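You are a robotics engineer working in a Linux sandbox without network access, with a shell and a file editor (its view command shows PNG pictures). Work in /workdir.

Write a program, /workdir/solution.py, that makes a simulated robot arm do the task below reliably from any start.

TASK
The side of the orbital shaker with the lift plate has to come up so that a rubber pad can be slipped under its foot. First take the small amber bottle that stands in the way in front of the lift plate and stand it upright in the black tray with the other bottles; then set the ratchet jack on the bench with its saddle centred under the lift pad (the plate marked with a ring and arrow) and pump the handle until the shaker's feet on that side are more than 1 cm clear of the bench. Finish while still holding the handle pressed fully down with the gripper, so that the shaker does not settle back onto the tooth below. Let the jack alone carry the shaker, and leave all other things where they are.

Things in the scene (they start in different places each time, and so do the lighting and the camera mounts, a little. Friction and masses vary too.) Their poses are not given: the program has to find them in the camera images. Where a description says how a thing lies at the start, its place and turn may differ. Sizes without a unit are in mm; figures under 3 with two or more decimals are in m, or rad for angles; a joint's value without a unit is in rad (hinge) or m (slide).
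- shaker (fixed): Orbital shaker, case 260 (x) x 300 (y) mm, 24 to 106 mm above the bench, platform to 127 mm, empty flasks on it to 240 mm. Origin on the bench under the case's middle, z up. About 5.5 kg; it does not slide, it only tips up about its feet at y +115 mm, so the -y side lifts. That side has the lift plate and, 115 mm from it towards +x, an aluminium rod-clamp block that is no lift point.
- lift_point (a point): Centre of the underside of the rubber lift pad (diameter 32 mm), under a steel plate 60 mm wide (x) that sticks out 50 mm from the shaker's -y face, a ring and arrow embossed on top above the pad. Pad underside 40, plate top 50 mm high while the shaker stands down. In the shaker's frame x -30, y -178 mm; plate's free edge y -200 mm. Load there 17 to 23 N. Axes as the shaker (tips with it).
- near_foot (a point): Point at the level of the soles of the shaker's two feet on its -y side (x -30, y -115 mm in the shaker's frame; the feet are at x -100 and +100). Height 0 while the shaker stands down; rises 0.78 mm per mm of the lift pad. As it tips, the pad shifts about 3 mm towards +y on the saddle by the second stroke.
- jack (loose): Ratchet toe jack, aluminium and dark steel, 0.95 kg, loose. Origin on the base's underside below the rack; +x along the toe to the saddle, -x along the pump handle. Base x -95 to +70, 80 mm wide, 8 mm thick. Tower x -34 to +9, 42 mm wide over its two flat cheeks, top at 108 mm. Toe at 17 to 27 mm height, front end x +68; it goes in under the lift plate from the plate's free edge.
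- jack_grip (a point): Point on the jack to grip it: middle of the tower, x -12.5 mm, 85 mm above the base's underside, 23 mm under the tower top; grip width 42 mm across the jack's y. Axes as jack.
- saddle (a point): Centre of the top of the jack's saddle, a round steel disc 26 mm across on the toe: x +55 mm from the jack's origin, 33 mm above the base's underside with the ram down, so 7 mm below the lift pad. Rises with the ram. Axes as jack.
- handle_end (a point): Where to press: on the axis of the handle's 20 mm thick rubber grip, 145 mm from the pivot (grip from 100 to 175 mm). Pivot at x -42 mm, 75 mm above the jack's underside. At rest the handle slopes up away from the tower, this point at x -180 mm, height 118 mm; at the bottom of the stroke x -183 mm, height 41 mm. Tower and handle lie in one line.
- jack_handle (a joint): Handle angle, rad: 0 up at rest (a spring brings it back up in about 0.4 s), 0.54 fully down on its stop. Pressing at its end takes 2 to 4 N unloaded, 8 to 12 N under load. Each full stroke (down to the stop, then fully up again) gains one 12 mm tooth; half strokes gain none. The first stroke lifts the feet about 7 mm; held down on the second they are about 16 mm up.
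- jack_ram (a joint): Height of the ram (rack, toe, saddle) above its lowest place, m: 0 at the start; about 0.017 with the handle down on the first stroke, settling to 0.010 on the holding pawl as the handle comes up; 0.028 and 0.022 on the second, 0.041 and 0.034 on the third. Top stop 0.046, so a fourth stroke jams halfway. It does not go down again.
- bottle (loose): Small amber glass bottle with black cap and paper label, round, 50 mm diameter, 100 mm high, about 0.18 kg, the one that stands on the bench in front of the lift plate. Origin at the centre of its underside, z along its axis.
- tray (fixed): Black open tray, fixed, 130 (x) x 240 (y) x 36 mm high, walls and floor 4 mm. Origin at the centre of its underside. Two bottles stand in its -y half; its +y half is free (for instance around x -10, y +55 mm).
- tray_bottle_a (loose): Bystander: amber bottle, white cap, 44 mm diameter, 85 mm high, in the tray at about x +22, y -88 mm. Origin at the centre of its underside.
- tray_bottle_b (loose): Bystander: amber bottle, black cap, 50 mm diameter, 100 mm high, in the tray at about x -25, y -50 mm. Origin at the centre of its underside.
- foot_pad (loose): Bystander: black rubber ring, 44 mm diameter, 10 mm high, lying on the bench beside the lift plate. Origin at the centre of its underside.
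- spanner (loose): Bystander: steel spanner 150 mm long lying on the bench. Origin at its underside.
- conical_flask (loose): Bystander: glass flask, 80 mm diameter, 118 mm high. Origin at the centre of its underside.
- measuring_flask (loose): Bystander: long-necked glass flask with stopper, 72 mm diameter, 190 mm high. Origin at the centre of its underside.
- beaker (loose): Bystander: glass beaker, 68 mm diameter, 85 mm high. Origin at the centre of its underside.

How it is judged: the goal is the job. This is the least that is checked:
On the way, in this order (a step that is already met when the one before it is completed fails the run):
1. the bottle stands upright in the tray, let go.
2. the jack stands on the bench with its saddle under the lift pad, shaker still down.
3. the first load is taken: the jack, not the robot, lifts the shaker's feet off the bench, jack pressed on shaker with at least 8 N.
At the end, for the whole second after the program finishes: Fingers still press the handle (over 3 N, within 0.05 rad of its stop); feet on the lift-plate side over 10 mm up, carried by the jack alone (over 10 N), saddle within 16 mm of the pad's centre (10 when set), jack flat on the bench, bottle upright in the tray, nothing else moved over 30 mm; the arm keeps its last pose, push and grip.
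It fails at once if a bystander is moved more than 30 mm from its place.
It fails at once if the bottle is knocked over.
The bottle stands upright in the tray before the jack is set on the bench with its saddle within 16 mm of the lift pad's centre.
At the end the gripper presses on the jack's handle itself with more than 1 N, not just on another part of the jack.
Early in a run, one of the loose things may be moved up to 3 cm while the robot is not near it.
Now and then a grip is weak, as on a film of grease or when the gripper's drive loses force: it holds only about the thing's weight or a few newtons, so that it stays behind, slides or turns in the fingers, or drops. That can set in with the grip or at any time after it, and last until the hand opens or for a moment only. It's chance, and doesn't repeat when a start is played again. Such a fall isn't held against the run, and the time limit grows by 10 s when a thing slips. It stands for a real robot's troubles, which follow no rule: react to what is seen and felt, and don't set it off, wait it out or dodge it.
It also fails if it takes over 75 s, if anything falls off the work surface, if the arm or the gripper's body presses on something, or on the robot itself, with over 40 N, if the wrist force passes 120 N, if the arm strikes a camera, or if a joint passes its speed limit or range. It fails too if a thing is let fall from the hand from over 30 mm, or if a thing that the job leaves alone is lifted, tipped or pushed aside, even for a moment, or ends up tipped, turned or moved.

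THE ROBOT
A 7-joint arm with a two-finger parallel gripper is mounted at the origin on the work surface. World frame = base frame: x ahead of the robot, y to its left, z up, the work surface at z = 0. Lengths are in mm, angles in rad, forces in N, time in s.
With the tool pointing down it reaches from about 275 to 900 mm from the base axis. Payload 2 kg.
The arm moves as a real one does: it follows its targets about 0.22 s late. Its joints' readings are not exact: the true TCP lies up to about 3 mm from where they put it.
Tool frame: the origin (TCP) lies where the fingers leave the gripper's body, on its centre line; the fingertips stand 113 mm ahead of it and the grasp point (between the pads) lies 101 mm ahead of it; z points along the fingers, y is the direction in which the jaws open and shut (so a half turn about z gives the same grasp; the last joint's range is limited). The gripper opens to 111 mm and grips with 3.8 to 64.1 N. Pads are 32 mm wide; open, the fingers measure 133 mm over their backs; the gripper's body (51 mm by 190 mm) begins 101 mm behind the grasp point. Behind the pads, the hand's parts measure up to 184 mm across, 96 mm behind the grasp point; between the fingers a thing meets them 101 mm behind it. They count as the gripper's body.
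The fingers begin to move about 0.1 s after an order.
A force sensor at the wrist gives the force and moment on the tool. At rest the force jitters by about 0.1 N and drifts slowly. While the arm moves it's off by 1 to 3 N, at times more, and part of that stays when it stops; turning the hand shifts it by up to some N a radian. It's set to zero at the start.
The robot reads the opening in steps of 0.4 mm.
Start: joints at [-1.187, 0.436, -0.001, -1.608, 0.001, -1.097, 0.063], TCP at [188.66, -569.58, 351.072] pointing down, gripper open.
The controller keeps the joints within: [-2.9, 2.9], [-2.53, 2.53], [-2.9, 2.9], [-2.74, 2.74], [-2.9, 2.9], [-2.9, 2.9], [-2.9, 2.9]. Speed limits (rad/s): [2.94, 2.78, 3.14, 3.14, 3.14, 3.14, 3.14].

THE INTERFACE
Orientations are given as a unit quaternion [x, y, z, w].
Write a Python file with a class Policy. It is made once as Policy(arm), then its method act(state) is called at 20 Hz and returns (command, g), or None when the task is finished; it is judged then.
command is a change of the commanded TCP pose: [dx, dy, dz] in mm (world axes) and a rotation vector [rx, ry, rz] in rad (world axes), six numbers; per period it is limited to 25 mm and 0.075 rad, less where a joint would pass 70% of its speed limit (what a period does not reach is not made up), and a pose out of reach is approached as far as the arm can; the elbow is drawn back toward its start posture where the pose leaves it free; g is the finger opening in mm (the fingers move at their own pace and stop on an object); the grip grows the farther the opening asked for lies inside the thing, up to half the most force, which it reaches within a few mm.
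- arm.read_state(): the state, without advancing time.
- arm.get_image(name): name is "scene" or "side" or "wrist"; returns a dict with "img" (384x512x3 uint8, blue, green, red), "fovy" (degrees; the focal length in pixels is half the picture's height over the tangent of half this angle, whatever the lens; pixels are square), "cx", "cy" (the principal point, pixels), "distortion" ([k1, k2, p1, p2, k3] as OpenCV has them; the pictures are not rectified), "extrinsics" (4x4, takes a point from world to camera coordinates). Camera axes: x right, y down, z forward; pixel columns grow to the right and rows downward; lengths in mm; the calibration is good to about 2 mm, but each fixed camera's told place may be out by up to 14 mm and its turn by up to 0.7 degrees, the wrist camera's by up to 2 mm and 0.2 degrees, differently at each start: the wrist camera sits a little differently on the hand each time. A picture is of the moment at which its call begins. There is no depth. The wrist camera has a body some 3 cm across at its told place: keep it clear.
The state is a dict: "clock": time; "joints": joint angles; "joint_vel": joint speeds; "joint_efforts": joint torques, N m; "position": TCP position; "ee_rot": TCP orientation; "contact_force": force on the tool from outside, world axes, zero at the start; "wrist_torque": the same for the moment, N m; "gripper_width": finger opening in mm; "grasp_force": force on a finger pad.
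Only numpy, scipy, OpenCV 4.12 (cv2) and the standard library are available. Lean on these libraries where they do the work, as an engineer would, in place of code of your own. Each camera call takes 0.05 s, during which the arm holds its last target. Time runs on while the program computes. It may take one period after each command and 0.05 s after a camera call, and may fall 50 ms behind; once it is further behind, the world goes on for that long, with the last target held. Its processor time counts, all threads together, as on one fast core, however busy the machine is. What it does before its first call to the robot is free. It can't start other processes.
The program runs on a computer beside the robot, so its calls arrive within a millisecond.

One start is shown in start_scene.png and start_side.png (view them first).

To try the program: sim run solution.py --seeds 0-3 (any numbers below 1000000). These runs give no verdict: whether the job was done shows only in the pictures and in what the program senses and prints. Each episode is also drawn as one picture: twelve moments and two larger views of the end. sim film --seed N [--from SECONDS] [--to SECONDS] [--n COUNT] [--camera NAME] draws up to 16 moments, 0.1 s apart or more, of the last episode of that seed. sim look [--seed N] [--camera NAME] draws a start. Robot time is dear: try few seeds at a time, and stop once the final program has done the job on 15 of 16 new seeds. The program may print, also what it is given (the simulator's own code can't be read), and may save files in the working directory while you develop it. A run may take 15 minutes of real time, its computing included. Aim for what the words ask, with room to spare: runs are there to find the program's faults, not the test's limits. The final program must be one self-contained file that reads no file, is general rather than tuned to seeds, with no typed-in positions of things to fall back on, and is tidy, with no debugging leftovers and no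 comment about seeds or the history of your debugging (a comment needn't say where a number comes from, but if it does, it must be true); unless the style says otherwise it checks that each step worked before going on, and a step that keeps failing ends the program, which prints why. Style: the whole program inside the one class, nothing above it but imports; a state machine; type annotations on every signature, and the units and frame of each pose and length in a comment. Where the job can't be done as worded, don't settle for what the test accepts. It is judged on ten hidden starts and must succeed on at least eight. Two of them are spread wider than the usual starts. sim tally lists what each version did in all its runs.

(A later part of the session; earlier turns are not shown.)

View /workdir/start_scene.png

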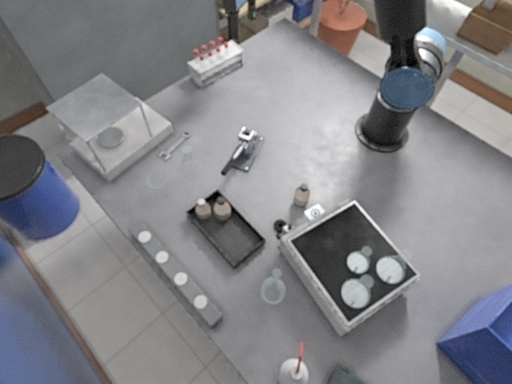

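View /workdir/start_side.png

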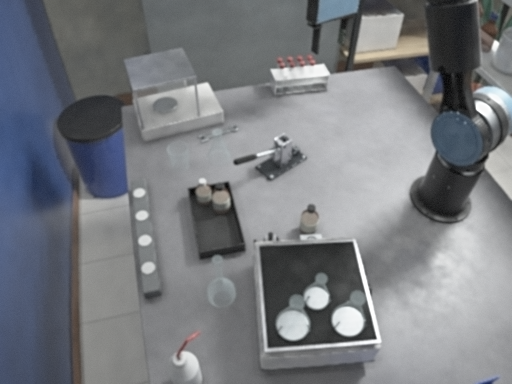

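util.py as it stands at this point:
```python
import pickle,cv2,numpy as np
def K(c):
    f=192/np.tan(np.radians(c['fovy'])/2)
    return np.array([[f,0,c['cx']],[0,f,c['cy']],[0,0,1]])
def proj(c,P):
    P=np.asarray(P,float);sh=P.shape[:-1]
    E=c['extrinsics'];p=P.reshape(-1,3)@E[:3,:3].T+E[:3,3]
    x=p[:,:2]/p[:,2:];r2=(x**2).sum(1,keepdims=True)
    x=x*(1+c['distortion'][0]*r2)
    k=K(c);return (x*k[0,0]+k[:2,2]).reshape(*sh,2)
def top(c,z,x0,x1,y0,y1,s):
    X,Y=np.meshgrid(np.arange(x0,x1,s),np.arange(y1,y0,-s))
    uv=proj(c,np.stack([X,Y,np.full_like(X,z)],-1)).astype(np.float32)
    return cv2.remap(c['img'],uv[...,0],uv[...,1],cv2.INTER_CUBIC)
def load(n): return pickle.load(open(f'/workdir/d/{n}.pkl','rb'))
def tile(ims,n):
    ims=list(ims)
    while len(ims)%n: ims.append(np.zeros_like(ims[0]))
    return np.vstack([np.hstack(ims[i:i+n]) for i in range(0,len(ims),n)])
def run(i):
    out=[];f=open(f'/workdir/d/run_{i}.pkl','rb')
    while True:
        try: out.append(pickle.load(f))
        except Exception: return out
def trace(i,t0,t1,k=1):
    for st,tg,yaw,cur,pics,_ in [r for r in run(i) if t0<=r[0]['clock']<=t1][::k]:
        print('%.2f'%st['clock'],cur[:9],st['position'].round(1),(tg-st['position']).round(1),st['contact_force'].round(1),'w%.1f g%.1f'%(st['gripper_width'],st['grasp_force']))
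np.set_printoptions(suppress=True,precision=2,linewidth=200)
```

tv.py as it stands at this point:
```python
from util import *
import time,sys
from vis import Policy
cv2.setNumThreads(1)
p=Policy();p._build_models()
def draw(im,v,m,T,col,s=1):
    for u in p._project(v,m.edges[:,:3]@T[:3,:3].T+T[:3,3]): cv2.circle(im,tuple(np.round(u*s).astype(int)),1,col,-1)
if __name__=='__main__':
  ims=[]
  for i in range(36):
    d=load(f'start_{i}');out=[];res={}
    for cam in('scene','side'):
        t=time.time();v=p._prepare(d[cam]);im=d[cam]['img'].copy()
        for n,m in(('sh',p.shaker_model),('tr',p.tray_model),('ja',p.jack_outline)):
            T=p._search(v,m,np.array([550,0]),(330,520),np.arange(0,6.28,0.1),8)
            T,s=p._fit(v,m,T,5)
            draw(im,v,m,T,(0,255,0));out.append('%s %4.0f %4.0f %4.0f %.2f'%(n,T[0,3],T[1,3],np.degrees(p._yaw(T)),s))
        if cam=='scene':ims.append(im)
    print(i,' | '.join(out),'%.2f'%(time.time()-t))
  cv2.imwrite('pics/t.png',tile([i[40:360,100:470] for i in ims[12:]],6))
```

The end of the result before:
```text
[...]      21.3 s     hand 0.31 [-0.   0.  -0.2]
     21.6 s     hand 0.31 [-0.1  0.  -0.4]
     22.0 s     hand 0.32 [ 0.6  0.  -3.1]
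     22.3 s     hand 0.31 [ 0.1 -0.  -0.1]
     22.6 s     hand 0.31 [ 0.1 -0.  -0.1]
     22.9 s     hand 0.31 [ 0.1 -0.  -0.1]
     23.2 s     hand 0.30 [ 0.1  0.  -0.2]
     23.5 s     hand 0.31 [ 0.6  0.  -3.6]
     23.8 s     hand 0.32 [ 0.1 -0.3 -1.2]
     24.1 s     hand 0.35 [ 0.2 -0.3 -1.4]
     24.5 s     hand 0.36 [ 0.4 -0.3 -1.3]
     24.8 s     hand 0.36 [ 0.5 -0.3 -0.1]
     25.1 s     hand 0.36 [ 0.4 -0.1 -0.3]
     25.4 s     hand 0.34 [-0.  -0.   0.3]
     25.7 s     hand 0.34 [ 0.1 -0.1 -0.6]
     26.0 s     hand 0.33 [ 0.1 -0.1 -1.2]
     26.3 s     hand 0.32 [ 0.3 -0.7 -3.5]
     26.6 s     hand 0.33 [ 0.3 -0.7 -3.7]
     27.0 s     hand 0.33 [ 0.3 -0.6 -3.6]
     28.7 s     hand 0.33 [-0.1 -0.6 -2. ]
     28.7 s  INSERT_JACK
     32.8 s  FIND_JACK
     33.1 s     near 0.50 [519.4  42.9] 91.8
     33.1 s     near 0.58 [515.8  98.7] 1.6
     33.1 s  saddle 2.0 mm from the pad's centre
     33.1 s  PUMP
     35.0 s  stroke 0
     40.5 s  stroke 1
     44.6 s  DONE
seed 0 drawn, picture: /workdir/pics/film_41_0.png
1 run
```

View /workdir/pics/film_41_0.png

```bash
cd /workdir; python3 - <<'E'
from util import *
r=run(0)
P=[p for x in r for p in x[4] if p[0]=='wrist']
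ims=[]
for k in (0,1,2,5,9,11,12,13,20,-3,-2,-1):
    im=P[k][1]['img'].copy();cv2.putText(im,'%.1f %s'%(P[k][2]['clock'],P[k][3]),(5,375),0,.6,(0,255,255));ims.append(im)
cv2.imwrite('pics/t.png',tile(ims,4))
trace(0,6.3,13,2);print();trace(0,27,32,2);print();trace(0,34.5,46,2)
E
```

View /workdir/pics/t.png

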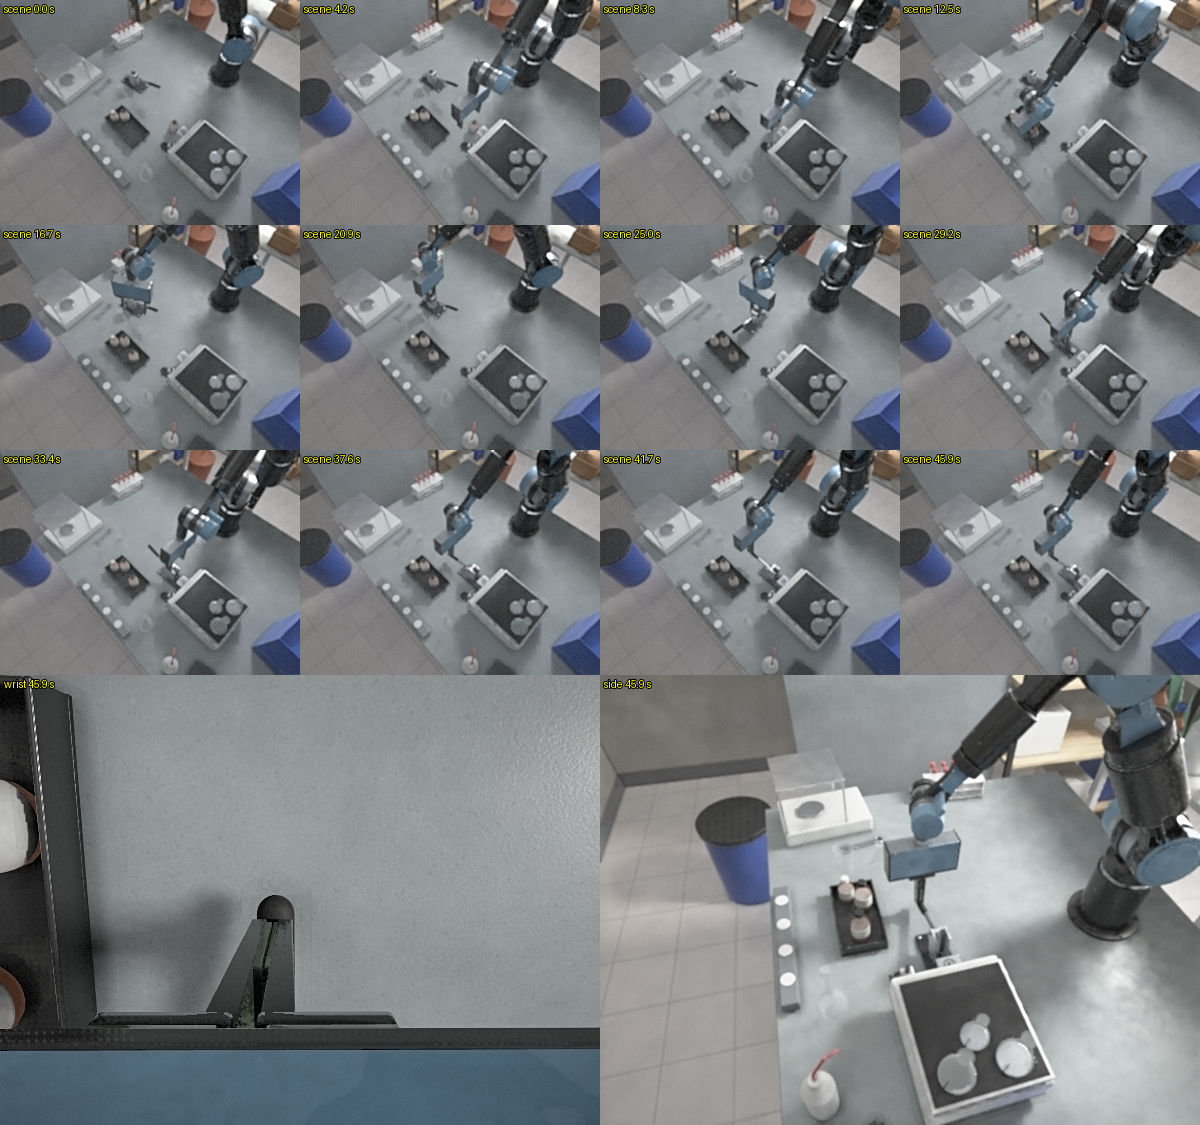

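```text
6.32 GRIP_BOTT [526.7  41.1 211.3] [ -0.   -0.3 -35.2] [-0.2 -1.2  0.9] w83.9 g0.0
6.42 GRIP_BOTT [526.6  41.1 197.6] [  0.1  -0.2 -34.4] [-0.3  0.1 -0.8] w83.9 g0.0
6.52 GRIP_BOTT [526.5  41.  183.7] [  0.2  -0.2 -31. ] [-0.5 -1.4 -0.8] w83.9 g0.0
6.62 GRIP_BOTT [526.4  41.  170.6] [  0.3  -0.2 -25. ] [ 0.7  0.  -0.3] w83.9 g0.0
6.72 GRIP_BOTT [526.3  41.  159.4] [  0.4  -0.1 -16.4] [ 1.6 -1.   0.5] w83.9 g0.0
6.82 GRIP_BOTT [526.2  40.9 150.9] [ 0.5 -0.1 -7.9] [ 1.2 -0.6 -0.7] w83.9 g0.0
6.92 GRIP_BOTT [526.2  40.9 146.2] [ 0.5 -0.1 -3.2] [ 0.2 -0.3  0.1] w83.9 g0.0
7.02 GRIP_BOTT [526.4  40.9 144.6] [ 0.2 -0.1 -1.6] [ 0.8 -0.3 -0.1] w83.9 g0.0
7.12 GRIP_BOTT [526.7  41.  144.2] [ 0.  -0.2 -1.2] [ 0.8 -0.2  0.1] w83.9 g0.0
7.22 GRIP_BOTT [526.7  41.  143.8] [ 0.  -0.2 -0.8] [ 0.7 -0.1 -0. ] w83.9 g0.0
7.32 GRIP_BOTT [526.5  40.9 143.1] [ 0.2 -0.1 -0.1] [ 1.  -0.2 -0.1] w83.9 g0.0
7.42 GRIP_BOTT [526.3  40.9 142.4] [ 0.4 -0.   0.6] [ 0.6 -0.2 -0.2] w77.7 g0.0
7.52 GRIP_BOTT [526.1  40.8 142. ] [0.6 0.  1. ] [ 1.1 -0.4 -0.1] w52.6 g0.0
7.62 GRIP_BOTT [526.1  40.8 142. ] [0.5 0.  1. ] [ 0.8 -0.2  0.8] w49.4 g32.0
7.77 CARRY_BOT [526.2  40.8 142. ] [0.5 0.  3.5] [ 0.5 -0.2  1.8] w49.4 g32.0
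7.87 CARRY_BOT [526.4  40.8 142.1] [ 0.3 -0.  10. ] [ 1.2 -0.2 -2.3] w49.4 g32.0
7.97 CARRY_BOT [525.9  40.8 142.8] [ 0.8  0.  18.5] [ 0.8 -0.2 -2.9] w49.4 g32.0
8.12 CARRY_BOT [526.   40.8 149.9] [ 0.7  0.1 21.7] [ 0.5  0.  -2.3] w49.4 g32.0
8.22 CARRY_BOT [526.4  40.8 157. ] [ 0.3  0.  24.5] [ 0.3  0.1 -2.4] w49.4 g32.0
8.32 CARRY_BOT [526.5  40.9 165.8] [ 0.2 -0.  23.8] [ 0.7 -0.6 -2.4] w49.4 g32.0
8.47 CARRY_BOT [527.   40.9 179.1] [-0.3 -0.1 15.2] [ 0.3 -0.5 -2. ] w49.4 g32.0
8.57 CARRY_BOT [526.8  40.9 185.4] [ 0.3 -0.4  9.6] [ 1.4 -0.4 -2.8] w49.4 g32.0
8.67 CARRY_BOT [526.7  40.9 189.9] [ 3.9 -2.9  5.1] [ 0.8 -0.9 -2.6] w49.4 g32.0
8.82 CARRY_BOT [527.6  40.7 192.9] [ 9.6 -7.4  2.1] [ 0.7  0.1 -3.1] w49.4 g32.0
8.92 CARRY_BOT [529.7  39.5 194.1] [ 16.7 -12.8   0.9] [ 0.1  0.1 -1.9] w49.4 g32.0
9.02 CARRY_BOT [534.8  35.6 194.8] [ 23.  -17.    0.2] [ 0.4  0.  -1.7] w49.4 g32.0
9.17 CARRY_BOT [545.9  26.7 194.2] [ 25.1 -17.6   0.8] [ 1.3 -0.6 -2.7] w49.4 g32.0
9.27 CARRY_BOT [553.7  20.9 193.8] [ 31.8 -22.2   1.2] [ 1.2 -0.2 -2.6] w49.4 g32.0
9.42 CARRY_BOT [571.1   9.3 194.1] [ 29.6 -21.6   0.9] [ 1.5 -0.5 -1.3] w49.4 g32.0
9.52 CARRY_BOT [581.6   1.2 193.7] [ 34.9 -24.8   1.3] [-0.   0.  -2.9] w49.4 g32.0
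9.62 CARRY_BOT [593.6  -7.2 193.9] [ 38.7 -27.7   1.1] [ 2.1 -0.  -1.7] w49.4 g32.0
9.77 CARRY_BOT [615.5 -22.5 194. ] [ 32.2 -23.4   1. ] [ 1.5  0.1 -2.1] w49.4 g32.0
9.87 CARRY_BOT [627.3 -31.8 193.4] [ 34.8 -24.4   1.6] [ 0.2 -0.5 -2.8] w49.4 g32.0
9.97 CARRY_BOT [639.9 -40.7 193.7] [ 35.4 -25.    1.3] [-1.1  0.7 -3.6] w49.4 g32.0
10.12 CARRY_BOT [660.4 -55.2 193.7] [ 26.3 -18.7   1.3] [ 2.8 -0.9 -3.1] w49.4 g25.1
10.22 CARRY_BOT [670.5 -63.2 193.1] [ 25.4 -17.3   1.9] [-0.2  0.2 -2.6] w49.0 g32.0
10.32 CARRY_BOT [680.2 -70.2 193.3] [ 22.2 -15.    1.7] [ 0.8 -1.1 -2.5] w49.0 g32.0
10.47 CARRY_BOT [693.1 -79.3 193.2] [12.8 -8.4  1.8] [ 2.1 -0.  -2.4] w49.0 g32.1
10.57 CARRY_BOT [698.3 -83.1 193.2] [ 8.1 -4.9  1.8] [ 1.  -1.  -2.4] w49.0 g32.0
10.67 CARRY_BOT [702.4 -85.6 193.7] [ 3.9 -2.5  1.3] [ 1.9 -0.9 -1.6] w49.0 g32.0
10.77 CARRY_BOT [704.5 -86.8 193.9] [ 1.9 -1.2  1.1] [ 0.8 -0.5 -2. ] w49.0 g32.0
10.87 CARRY_BOT [705.3 -87.3 194.1] [ 1.1 -0.8  0.9] [ 0.8 -0.5 -2.4] w49.0 g32.0
10.97 CARRY_BOT [705.8 -87.4 194.4] [ 0.6 -0.6 -1.7] [ 1.  -0.1 -2.4] w49.0 g32.1
11.07 CARRY_BOT [706.2 -87.7 194.4] [ 0.2 -0.3 -7.9] [ 1.3 -0.2 -2.4] w49.0 g32.0
11.17 CARRY_BOT [706.4 -88.  193. ] [ -0.1  -0.1 -14.9] [-0.1 -0.  -2.2] w49.0 g32.0
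11.27 CARRY_BOT [707.4 -88.2 188.9] [ -1.    0.2 -20. ] [ 0.9 -0.4 -1.4] w49.0 g32.0
11.37 CARRY_BOT [707.  -88.2 181.6] [ -0.7   0.2 -21.1] [ 0.7 -0.7 -2.2] w49.0 g32.1
11.47 CARRY_BOT [706.6 -88.2 172.8] [ -0.2   0.2 -18.4] [ 0.9 -0.7 -3.6] w49.0 g32.1
11.57 CARRY_BOT [706.4 -88.2 164.3] [ -0.    0.2 -12.3] [ 0.6 -0.1 -2.6] w49.0 g32.0
11.67 CARRY_BOT [706.3 -88.2 157.5] [ 0.1  0.2 -5.5] [ 0.9 -1.  -2.3] w49.0 g32.0
11.77 CARRY_BOT [706.2 -88.2 153.6] [ 0.2  0.2 -1.6] [ 0.9 -0.8 -2.6] w49.0 g32.1
11.87 CARRY_BOT [706.4 -88.3 152.3] [-0.1  0.2 -0.3] [ 0.6 -0.6 -2.4] w49.0 g32.1
11.97 CARRY_BOT [706.7 -88.3 152.2] [-0.3  0.3 -1.4] [ 1.2 -0.2 -2.5] w49.0 g32.1
12.07 CARRY_BOT [706.8 -88.3 152. ] [-0.4  0.3 -2.4] [ 1.4 -0.6 -2.4] w49.0 g32.1
12.17 CARRY_BOT [706.8 -88.3 151.2] [-0.4  0.3 -2.8] [ 1.1 -0.4 -2.6] w49.0 g32.1
12.27 CARRY_BOT [706.6 -88.3 149.8] [-0.3  0.2 -2.6] [ 0.8 -0.4 -2.4] w49.0 g32.0
12.37 CARRY_BOT [706.6 -88.3 148.4] [-0.2  0.2 -2.4] [ 1.1 -0.1 -2.5] w49.0 g32.0
12.47 CARRY_BOT [706.7 -88.3 148. ] [-0.3  0.3  0. ] [-0.9  1.5 12.5] w49.0 g32.1
12.57 CARRY_BOT [706.8 -88.4 148. ] [-0.4  0.3  0. ] [-0.9  1.1 11.9] w49.0 g32.1
12.67 CARRY_BOT [706.9 -88.3 147.5] [-0.5  0.3  0.5] [ 0.7 -0.5 -0.1] w64.6 g0.0
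12.77 CARRY_BOT [706.8 -88.3 147.3] [-0.4  0.3  0.7] [ 1.  -0.4  0.1] w69.3 g0.0
12.87 CARRY_BOT [706.8 -88.4 147.2] [-0.4  0.3  0.8] [ 1.  -0.3  0.1] w70.1 g0.0
12.97 CARRY_BOT [706.7 -88.3 147.2] [-0.3  0.3  2.4] [ 1.1 -0.5  0.3] w70.1 g0.0

27.07 CARRY_JAC [517.9 -38.9 220.5] [2.3 5.8 0.5] [ 1.5 -0.1 -9.3] w41.7 g32.0
27.17 CARRY_JAC [518.8 -36.4 220.1] [1.8 4.3 0.9] [ 0.5 -0.5 -9.2] w41.7 g32.0
27.27 CARRY_JAC [519.3 -34.3 219.5] [1.4 2.3 0.8] [ 1.  -0.2 -9.7] w41.7 g32.0
27.37 CARRY_JAC [520.4 -32.4 219.7] [ 0.3  0.4 -4.1] [ 0.6  0.1 -9.8] w41.7 g32.0
27.47 CARRY_JAC [521.5 -31.9 219.5] [ -0.9  -0.1 -11.5] [ 1.1  0.2 -8.4] w41.7 g32.0
27.57 CARRY_JAC [521.5 -32.2 216.8] [ -0.8   0.2 -16.7] [ 0.9 -0.  -8.6] w41.7 g32.0
27.67 CARRY_JAC [521.3 -32.5 211.5] [ -0.6   0.5 -17.9] [ 0.4 -0.1 -9.2] w41.7 g32.0
27.77 CARRY_JAC [521.3 -32.7 204.6] [ -0.6   0.7 -13.6] [ 1.1  0.3 -8.7] w41.7 g32.0
27.87 CARRY_JAC [521.  -32.8 197.6] [-0.3  0.7 -6.6] [ 0.6 -1.1 -9.7] w41.7 g32.0
27.97 CARRY_JAC [520.6 -32.8 193. ] [ 0.   0.8 -2. ] [  0.8  -0.7 -10.3] w41.7 g32.0
28.07 CARRY_JAC [520.7 -32.8 190.7] [-0.   0.8  0.3] [ 1.  -0.5 -9.6] w41.7 g32.0
28.17 CARRY_JAC [520.8 -32.7 190.1] [-0.1  0.6 -0.3] [ 1.2  0.  -9.4] w41.7 g32.0
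28.27 CARRY_JAC [521.  -32.5 190.3] [-0.3  0.5 -1.7] [ 0.7 -0.1 -9.6] w41.7 g32.0
28.37 CARRY_JAC [521.2 -32.4 189.9] [-0.5  0.4 -2.5] [ 0.8 -0.1 -9. ] w41.7 g32.0
28.47 CARRY_JAC [521.1 -32.4 188.8] [-0.4  0.4 -2.6] [ 0.8 -0.4 -9.4] w41.7 g32.0
28.57 CARRY_JAC [521.  -32.4 187.5] [-0.3  0.4 -2.5] [ 1.1 -0.6 -9.5] w41.7 g32.0
28.67 INSERT_JA [521.3 -32.6 186.6] [-0.6  0.6  0.7] [0.2 1.1 0.7] w41.7 g32.0
28.82 INSERT_JA [521.5 -32.8 186.5] [-0.8  0.8  2.7] [ 0.9 -0.3 -2.5] w41.7 g32.0
28.92 INSERT_JA [521.3 -32.8 186.8] [-0.6  0.8  3.7] [ 1.1 -0.7 -7.6] w41.7 g32.0
29.02 INSERT_JA [520.8 -32.3 187.4] [-0.2  0.3  3.1] [ 1.2  0.1 -9. ] w41.7 g32.0
29.12 INSERT_JA [520.8 -32.2 188.6] [-0.2  0.2  1.9] [ 1.4 -0.2 -9.2] w41.7 g32.0
29.22 INSERT_JA [521.  -32.3 189.5] [-0.4  0.3  0.9] [ 1.3 -0.6 -9.6] w41.7 g32.0
29.32 INSERT_JA [520.9 -32.4 189.8] [-0.2  0.3  0.7] [ 0.9 -0.4 -9.1] w41.7 g32.0
29.42 INSERT_JA [520.6 -32.4 189.8] [0.1 0.3 0.6] [ 0.9 -0.3 -9.2] w41.7 g32.0
29.52 INSERT_JA [520.7 -32.4 190. ] [-0.1  1.5  0.4] [ 0.8  0.2 -9.5] w41.7 g32.0
29.62 INSERT_JA [520.8 -32.2 190.2] [-0.3  4.6  0.2] [ 0.5 -0.1 -9.7] w41.7 g32.0
29.72 INSERT_JA [520.8 -31.4 190.4] [-0.4  8.8  0.1] [ 0.9 -0.6 -9.8] w41.7 g32.0
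29.82 INSERT_JA [520.7 -29.3 190.4] [-0.5 13.   0. ] [ 0.9  0.2 -9.3] w41.7 g32.0
29.92 INSERT_JA [520.6 -25.8 190.4] [-0.6 16.6  0. ] [ 1.2 -0.2 -9.9] w41.7 g32.0
30.02 INSERT_JA [520.5 -20.2 190.4] [-0.7 18.7  0. ] [ 0.9 -0.6 -9.9] w41.7 g32.0
30.12 INSERT_JA [520.4 -13.2 190.4] [-0.8 19.5 -0. ] [ 0.7 -0.8 -8.4] w41.7 g32.0
30.22 INSERT_JA [520.2  -5.7 190.4] [-0.8 19.4 -0. ] [ 0.9 -0.7 -9.3] w41.7 g32.0
30.32 INSERT_JA [520.1   2.  190.5] [-0.8 18.5 -0. ] [ 1.1 -0.3 -9.3] w41.7 g32.0
30.42 INSERT_JA [519.8   9.4 190.5] [-0.8 16.8 -0. ] [ 1.5 -0.6 -9.5] w41.7 g32.0
30.52 INSERT_JA [519.7  16.3 190.4] [-0.7 14.  -0. ] [ 0.9 -0.4 -9.1] w41.7 g32.0
30.62 INSERT_JA [519.5  22.4 190.4] [-0.6 10.3 -0. ] [ 0.4 -0.4 -9.6] w41.7 g32.0
30.72 INSERT_JA [519.3  27.2 190.4] [-0.4  5.8  0. ] [ 0.   0.4 -9.7] w41.7 g32.0
30.82 INSERT_JA [519.2  30.3 190.4] [-0.3  2.7  0. ] [ 0.9 -0.2 -9.2] w41.7 g32.0
30.92 INSERT_JA [519.1  31.9 190.4] [-0.3  1.1 -0. ] [ 1.  -0.4 -9.4] w41.7 g32.0
31.02 INSERT_JA [519.1  32.8 190.4] [-0.2  0.1 -1.2] [ 0.9 -0.1 -9.4] w41.7 g32.0
31.12 INSERT_JA [519.1  32.9 190.3] [-0.2  0.1 -2.3] [ 0.9 -0.5 -9.5] w41.7 g32.0
31.22 INSERT_JA [519.2  32.7 189.7] [-0.3  0.2 -2.9] [ 1.2 -0.4 -9.2] w41.7 g32.0
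31.32 INSERT_JA [519.2  32.6 188.9] [-0.3  0.3 -3.3] [ 1.2 -0.3 -9.4] w41.7 g32.0
31.42 INSERT_JA [519.2  32.7 188.1] [-0.4  0.3 -3.7] [ 1.1 -0.5 -9.3] w41.7 g32.0
31.52 INSERT_JA [519.3  32.7 187.2] [-0.5  0.2 -3.9] [ 0.8 -0.3 -8.9] w41.7 g32.0
31.62 INSERT_JA [519.5  32.7 186.2] [-0.7  0.2  0. ] [-2.9  1.8 10.8] w41.7 g32.1
31.72 INSERT_JA [519.9  32.6 186.1] [-1.   0.4  0.1] [-4.9  3.5 30.6] w41.7 g32.1
31.82 INSERT_JA [520.3  32.5 185.9] [-1.5  0.4  0.2] [ 1.9 -0.1  0.7] w48.3 g0.0
31.92 INSERT_JA [520.   32.6 185.5] [-1.1  0.4  0.6] [ 0.8 -0.2 -0.1] w60.3 g0.0

34.52 PUMP [ 525.5 -132.9  269.9] [-0.6 -1.7 -9.6] [1.1 0.1 0.4] w0.4 g0.0
34.62 PUMP [ 526.1 -133.6  267.8] [ -1.2  -1.  -12.3] [ 0.6 -0.3  0.4] w0.4 g0.0
34.72 PUMP [ 525.6 -134.1  263.2] [-0.8 -0.5 -9.9] [ 1.1 -0.4  0.7] w0.4 g0.0
34.82 PUMP [ 525.2 -134.4  258.3] [-0.3 -0.2 -4.9] [0.9 0.4 0.1] w0.4 g0.0
34.92 PUMP [ 525.  -134.6  255. ] [-0.1 -0.  -1.7] [ 0.7  0.3 -0.5] w0.4 g0.0
35.02 PUMP [ 525.  -134.7  253.9] [-0.1  0.1 -0.8] [ 1.  -0.3 -0.5] w0.4 g0.0
35.12 PUMP [ 525.1 -134.8  253.5] [-0.3  0.2 -2.3] [ 1.3 -0.4 -0.1] w0.4 g0.0
35.22 PUMP [ 525.2 -134.8  253.1] [-0.3  0.2 -5.4] [ 0.8 -0.2 -0. ] w0.4 g0.0
35.32 PUMP [ 525.3 -134.8  252.2] [-0.4 -0.6 -9.3] [ 0.8 -0.4  0.5] w0.4 g0.0
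35.42 PUMP [ 525.3 -134.8  249.7] [ -0.4  -2.3 -12.5] [ 0.7 -0.4  0.1] w0.4 g0.0
35.52 PUMP [ 525.3 -135.2  245.4] [ -0.3  -3.6 -14.8] [ 0.9 -0.3  0.5] w0.4 g0.0
35.62 PUMP [ 525.3 -136.6  240.1] [ -0.3  -4.  -16.7] [ 0.7 -0.2  1.6] w0.4 g0.5
35.72 PUMP [ 525.4 -138.3  234. ] [ -0.3  -3.6 -18.2] [ 0.8 -0.   1.4] w0.4 g0.7
35.82 PUMP [ 525.4 -140.1  227.2] [ -0.3  -2.9 -19.2] [ 1.4 -0.3  1.1] w0.4 g0.7
35.92 PUMP [ 525.5 -141.7  220. ] [ -0.3  -2.1 -19.5] [ 0.7 -1.2  3.1] w0.4 g1.2
36.02 PUMP [ 525.4 -143.   212.5] [ -0.2  -1.2 -19.2] [ 0.7 -1.9  3.3] w0.4 g1.4
36.12 PUMP [ 525.4 -143.9  205. ] [ -0.2  -0.3 -18.1] [ 0.2 -2.1  3.6] w0.4 g1.6
36.22 PUMP [ 525.4 -144.5  197.8] [ -0.3   0.4 -16.4] [-0.2 -3.   4.9] w0.4 g2.6
36.32 PUMP [ 525.6 -144.8  191.4] [ -0.4   1.1 -14.2] [-0.  -2.5 10.7] w0.4 g5.3
36.42 PUMP [ 525.7 -144.6  185.8] [ -0.6   1.3 -11.3] [-0.7 -0.6 10.8] w0.4 g5.8
36.52 PUMP [ 525.8 -144.3  180.9] [-0.7  1.  -7.4] [ 1.4 -1.4 10.5] w0.4 g5.3
36.62 PUMP [ 525.9 -143.9  177.4] [-0.7  0.7 -4.7] [ 0.4 -0.4 11.1] w0.4 g5.3
36.72 PUMP [ 525.9 -143.7  175.2] [-0.8  0.4 -3.3] [ 0.4 -1.  10.7] w0.4 g5.2
36.82 PUMP [ 525.9 -143.5  174. ] [-0.8  0.3 -2.9] [ 0.5 -1.1 10.9] w0.4 g5.2
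36.92 PUMP [ 525.9 -143.4  173.1] [-0.8  0.2 -2.8] [ 0.7 -0.6 11.2] w0.4 g5.3
37.02 PUMP [ 525.9 -143.3  172.2] [-0.8  0.1 -2.7] [ 0.7 -0.8 11.3] w0.4 g5.3
37.12 PUMP [ 525.9 -143.3  171.4] [-0.8 -0.  -2.6] [ 0.3 -0.5 11.2] w0.4 g5.3
37.22 PUMP [ 525.9 -143.2  170.5] [-0.8 -0.1 -2.6] [ 0.5 -0.5 11.7] w0.4 g5.4
37.32 PUMP [ 526.  -143.1  169.7] [-0.8 -0.2 -2.6] [ 0.4 -0.1 11.7] w0.4 g5.4
37.42 PUMP [ 526.  -143.   168.9] [-0.8 -0.3 -2.6] [ 0.3  0.2 11.6] w0.4 g5.5
37.52 PUMP [ 525.9 -142.9  168.1] [-0.8 -0.3 -2.6] [ 0.4  0.2 11.8] w0.4 g5.7
37.62 PUMP [ 525.9 -142.8  167.3] [-0.8 -0.5 -2.6] [ 0.4  0.8 11.7] w0.4 g5.7
37.72 PUMP [ 525.9 -142.7  166.5] [-0.8 -0.6 -2.6] [ 0.3  1.1 12.1] w0.4 g5.7
37.82 PUMP [ 526.  -142.6  165.7] [-0.8 -0.7 -2.6] [ 0.2  1.6 12.2] w0.4 g5.7
37.92 PUMP [ 526.  -142.5  164.9] [-0.8 -0.8 -2.6] [ 0.2  1.8 12.6] w0.4 g5.8
38.02 PUMP [ 526.  -142.4  164.1] [-0.8 -0.9 -2.6] [ 0.2  2.4 12.6] w0.4 g5.9
38.12 PUMP [ 526.  -142.3  163.3] [-0.8 -1.  -2.6] [-0.1  2.5 14.7] w0.4 g6.8
38.22 PUMP [ 526.1 -142.3  162.8] [-0.9 -1.  -2.4] [-0.5  3.  19.2] w0.4 g8.8
38.32 PUMP [ 526.1 -142.2  162.3] [-1. -1. -2.] [-1.   4.  22.8] w0.4 g10.4
38.42 PUMP [ 526.1 -142.2  162. ] [-1.  -1.1 -1.7] [-1.4  4.1 25. ] w0.4 g11.4
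38.52 PUMP [ 526.1 -142.2  161.9] [-1.  -1.1 -1.6] [-1.6  4.2 25.6] w0.4 g11.7
38.62 PUMP [ 526.1 -142.2  161.8] [-1.  -1.1 -1.5] [-1.7  4.4 26. ] w0.4 g11.8
38.72 PUMP [ 526.1 -142.2  161.8] [-1.  -1.1 -1.5] [-1.7  4.7 26.4] w0.4 g12.0
38.82 PUMP [ 526.2 -142.2  161.7] [-1.  -1.1 -1.4] [-1.6  4.7 26.4] w0.4 g12.1
38.92 PUMP [ 526.2 -142.2  161.7] [-1.  -1.1 -1.4] [-1.7  4.6 26.9] w0.4 g12.2
39.02 PUMP [ 526.2 -142.2  161.7] [-1.  -1.1 -0.7] [-1.8  4.6 27.1] w0.4 g12.3
39.12 PUMP [ 526.2 -142.2  161.7] [-1.  -1.1  4.4] [-1.8  4.7 27.2] w0.4 g12.4
39.22 PUMP [ 526.2 -142.2  161.8] [-1.  -1.3 13.3] [-1.2  4.6 25.1] w0.4 g11.6
39.32 PUMP [ 526.  -142.3  163.8] [-0.8 -2.  23. ] [2.  0.9 9.8] w0.4 g5.1
39.42 PUMP [ 526.  -142.7  169.6] [-0.8 -1.1 30.3] [ 1.6 -4.8  8. ] w0.4 g4.7
39.52 PUMP [ 525.9 -143.8  179.2] [-0.7  1.5 34.2] [ 0.6 -6.   6.9] w0.4 g4.3
39.62 PUMP [ 525.4 -144.   190.8] [-0.4  4.  35. ] [ 3.3 -0.5  1.8] w0.4 g0.6
39.72 PUMP [ 524.8 -142.4  203.4] [ 0.2  4.9 32.6] [ 2.2 -1.4  0.4] w0.4 g0.4
39.82 PUMP [ 524.9 -140.6  216.7] [ 0.   5.3 26.1] [-1.1 -1.1  0.3] w0.4 g0.2
39.92 PUMP [ 525.2 -138.4  228.5] [-0.3  3.8 16.9] [ 1.4 -0.   1. ] w0.4 g0.3
40.02 PUMP [ 525.3 -136.3  237.1] [-0.5  1.7 10.3] [0.3 0.7 0.8] w0.4 g0.4
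40.12 PUMP [ 525.4 -135.1  242.1] [-0.5  0.5  9.2] [0.5 0.2 0.6] w0.4 g0.3
40.22 PUMP [ 525.2 -134.8  245. ] [-0.3  0.2  8.3] [ 0.7 -0.1  0.3] w0.4 g0.0
40.32 PUMP [ 525.  -134.9  248.1] [-0.1  0.3  5.3] [ 0.8  0.  -0.1] w0.4 g0.0
40.42 PUMP [ 525.1 -134.9  251. ] [-0.2  0.3  2.4] [ 0.9 -0.3  0.2] w0.4 g0.0
40.52 PUMP [ 525.1 -135.   252.5] [-0.2  0.4  0.6] [ 1.1 -0.3  0.3] w0.4 g0.0
40.62 PUMP [ 525.  -135.   252.9] [-0.1  0.4 -1.7] [ 1. -0. -0.] w0.4 g0.0
40.72 PUMP [ 524.9 -135.   252.9] [-0.1  0.5 -5.2] [ 0.9 -0.2  0. ] w0.4 g0.0
40.82 PUMP [ 525.4 -134.9  252.8] [-0.5 -0.4 -9.8] [1.1 0.1 0.4] w0.4 g0.0
40.92 PUMP [ 525.8 -134.8  250.5] [ -0.9  -2.3 -13.3] [ 1.3 -0.   0.2] w0.4 g0.0
41.02 PUMP [ 525.5 -135.3  246. ] [ -0.5  -3.5 -15.4] [ 1.1 -0.3 -0. ] w0.4 g0.0
41.12 PUMP [ 525.4 -136.7  240.4] [ -0.4  -3.9 -17. ] [0.4 0.2 1.5] w0.4 g0.6
41.22 PUMP [ 525.5 -138.6  234.2] [ -0.4  -3.4 -18.4] [ 0.8 -0.7  1.9] w0.4 g0.6
41.32 PUMP [ 525.5 -140.3  227.4] [ -0.4  -2.7 -19.3] [ 1.7 -0.4  3.8] w0.4 g1.9
41.42 PUMP [ 525.7 -141.9  220.4] [ -0.5  -1.9 -20. ] [ 1.1 -0.9  7.8] w0.4 g4.2
41.52 PUMP [ 525.8 -143.   213.2] [ -0.6  -1.2 -19.9] [0.3 0.  9.1] w0.4 g4.6
41.62 PUMP [ 525.9 -143.8  205.6] [ -0.7  -0.4 -18.8] [0.8 0.2 9.3] w0.4 g5.2
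41.72 PUMP [ 526.  -144.2  198.3] [ -0.8   0.2 -16.9] [ 1.  1. 10.] w0.4 g5.3
41.82 PUMP [ 526.  -144.3  191.6] [ -0.9   0.6 -14.4] [ 0.2  1.6 10.6] w0.4 g5.5
41.92 PUMP [ 526.1 -144.2  185.6] [ -0.9   0.8 -11.2] [ 0.7  0.9 11.4] w0.4 g5.6
42.02 PUMP [ 526.1 -143.8  180.8] [-0.9  0.5 -7.2] [ 1.3  2.5 10.7] w0.4 g5.7
42.12 PUMP [ 526.  -143.5  177.2] [-0.9  0.2 -4.5] [ 1.3  2.7 11.2] w0.4 g5.8
42.22 PUMP [ 526.  -143.3  175.1] [-0.9 -0.  -3.2] [ 1.6  3.7 11.6] w0.4 g5.7
42.32 PUMP [ 526.  -143.1  173.8] [-0.9 -0.2 -2.7] [ 1.2  3.  11.4] w0.4 g5.7
42.42 PUMP [ 526.1 -143.1  172.9] [-0.9 -0.2 -2.6] [ 0.6  3.  11.6] w0.4 g5.6
42.52 PUMP [ 526.1 -143.   172.1] [-0.9 -0.3 -2.6] [ 0.9  3.4 12.1] w0.4 g5.6
42.62 PUMP [ 526.1 -142.9  171.2] [-0.9 -0.4 -2.5] [ 1.   3.8 12.2] w0.4 g5.6
42.72 PUMP [ 526.1 -142.8  170.4] [-1.  -0.5 -2.5] [ 1.   4.  12.2] w0.4 g5.7
42.82 PUMP [ 526.1 -142.7  169.6] [-1.  -0.6 -2.5] [ 1.4  4.5 12. ] w0.4 g5.7
42.92 PUMP [ 526.  -142.7  168.8] [-0.9 -0.6 -2.5] [ 0.4  2.6 11.9] w0.4 g5.6
43.02 PUMP [ 526.  -142.8  168. ] [-0.9 -0.5 -2.5] [ 0.6  3.6 12.2] w0.4 g5.5
43.12 PUMP [ 526.  -142.8  167.2] [-0.9 -0.5 -2.5] [ 0.5  3.8 12.6] w0.4 g5.7
43.22 PUMP [ 526.  -142.7  166.4] [-0.9 -0.6 -2.5] [ 0.7  3.9 12.8] w0.4 g5.7
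43.32 PUMP [ 526.  -142.7  165.6] [-0.9 -0.6 -2.5] [ 0.6  4.2 12.8] w0.4 g5.6
43.42 PUMP [ 526.  -142.6  164.8] [-0.9 -0.7 -2.5] [ 0.7  4.4 12.5] w0.4 g5.7
43.52 PUMP [ 526.  -142.6  164. ] [-0.9 -0.7 -2.5] [ 0.6  4.6 12.7] w0.4 g5.8
43.62 PUMP [ 526.  -142.5  163.2] [-0.9 -0.8 -2.5] [ 0.8  4.6 13. ] w0.4 g5.8
43.72 PUMP [ 526.  -142.5  162.5] [-0.9 -0.8 -2.6] [-0.2  5.  16.9] w0.4 g7.6
43.82 PUMP [ 526.1 -142.5  162. ] [-0.9 -0.8 -2.1] [-0.4  6.  20.6] w0.4 g9.2
43.92 PUMP [ 526.1 -142.5  161.6] [-1.  -0.8 -1.7] [-1.   6.2 23.6] w0.4 g10.7
44.02 PUMP [ 526.2 -142.4  161.4] [-1.  -0.8 -1.5] [-1.4  6.2 25.1] w0.4 g11.2
44.12 PUMP [ 526.2 -142.4  161.3] [-1.  -0.9 -1.4] [-1.3  6.4 25.3] w0.4 g11.4
44.22 PUMP [ 526.2 -142.4  161.3] [-1.  -0.9 -1.4] [-1.3  6.5 25.4] w0.4 g11.5
44.32 PUMP [ 526.2 -142.4  161.3] [-1.  -0.9 -1.4] [-1.5  6.5 25.5] w0.4 g11.5
44.42 PUMP [ 526.2 -142.4  161.3] [-1.  -0.9 -1.4] [-1.6  6.4 25.7] w0.4 g11.5
44.52 PUMP [ 526.2 -142.4  161.3] [-1.  -0.9 -1.4] [-1.4  6.6 25.7] w0.4 g11.5
```

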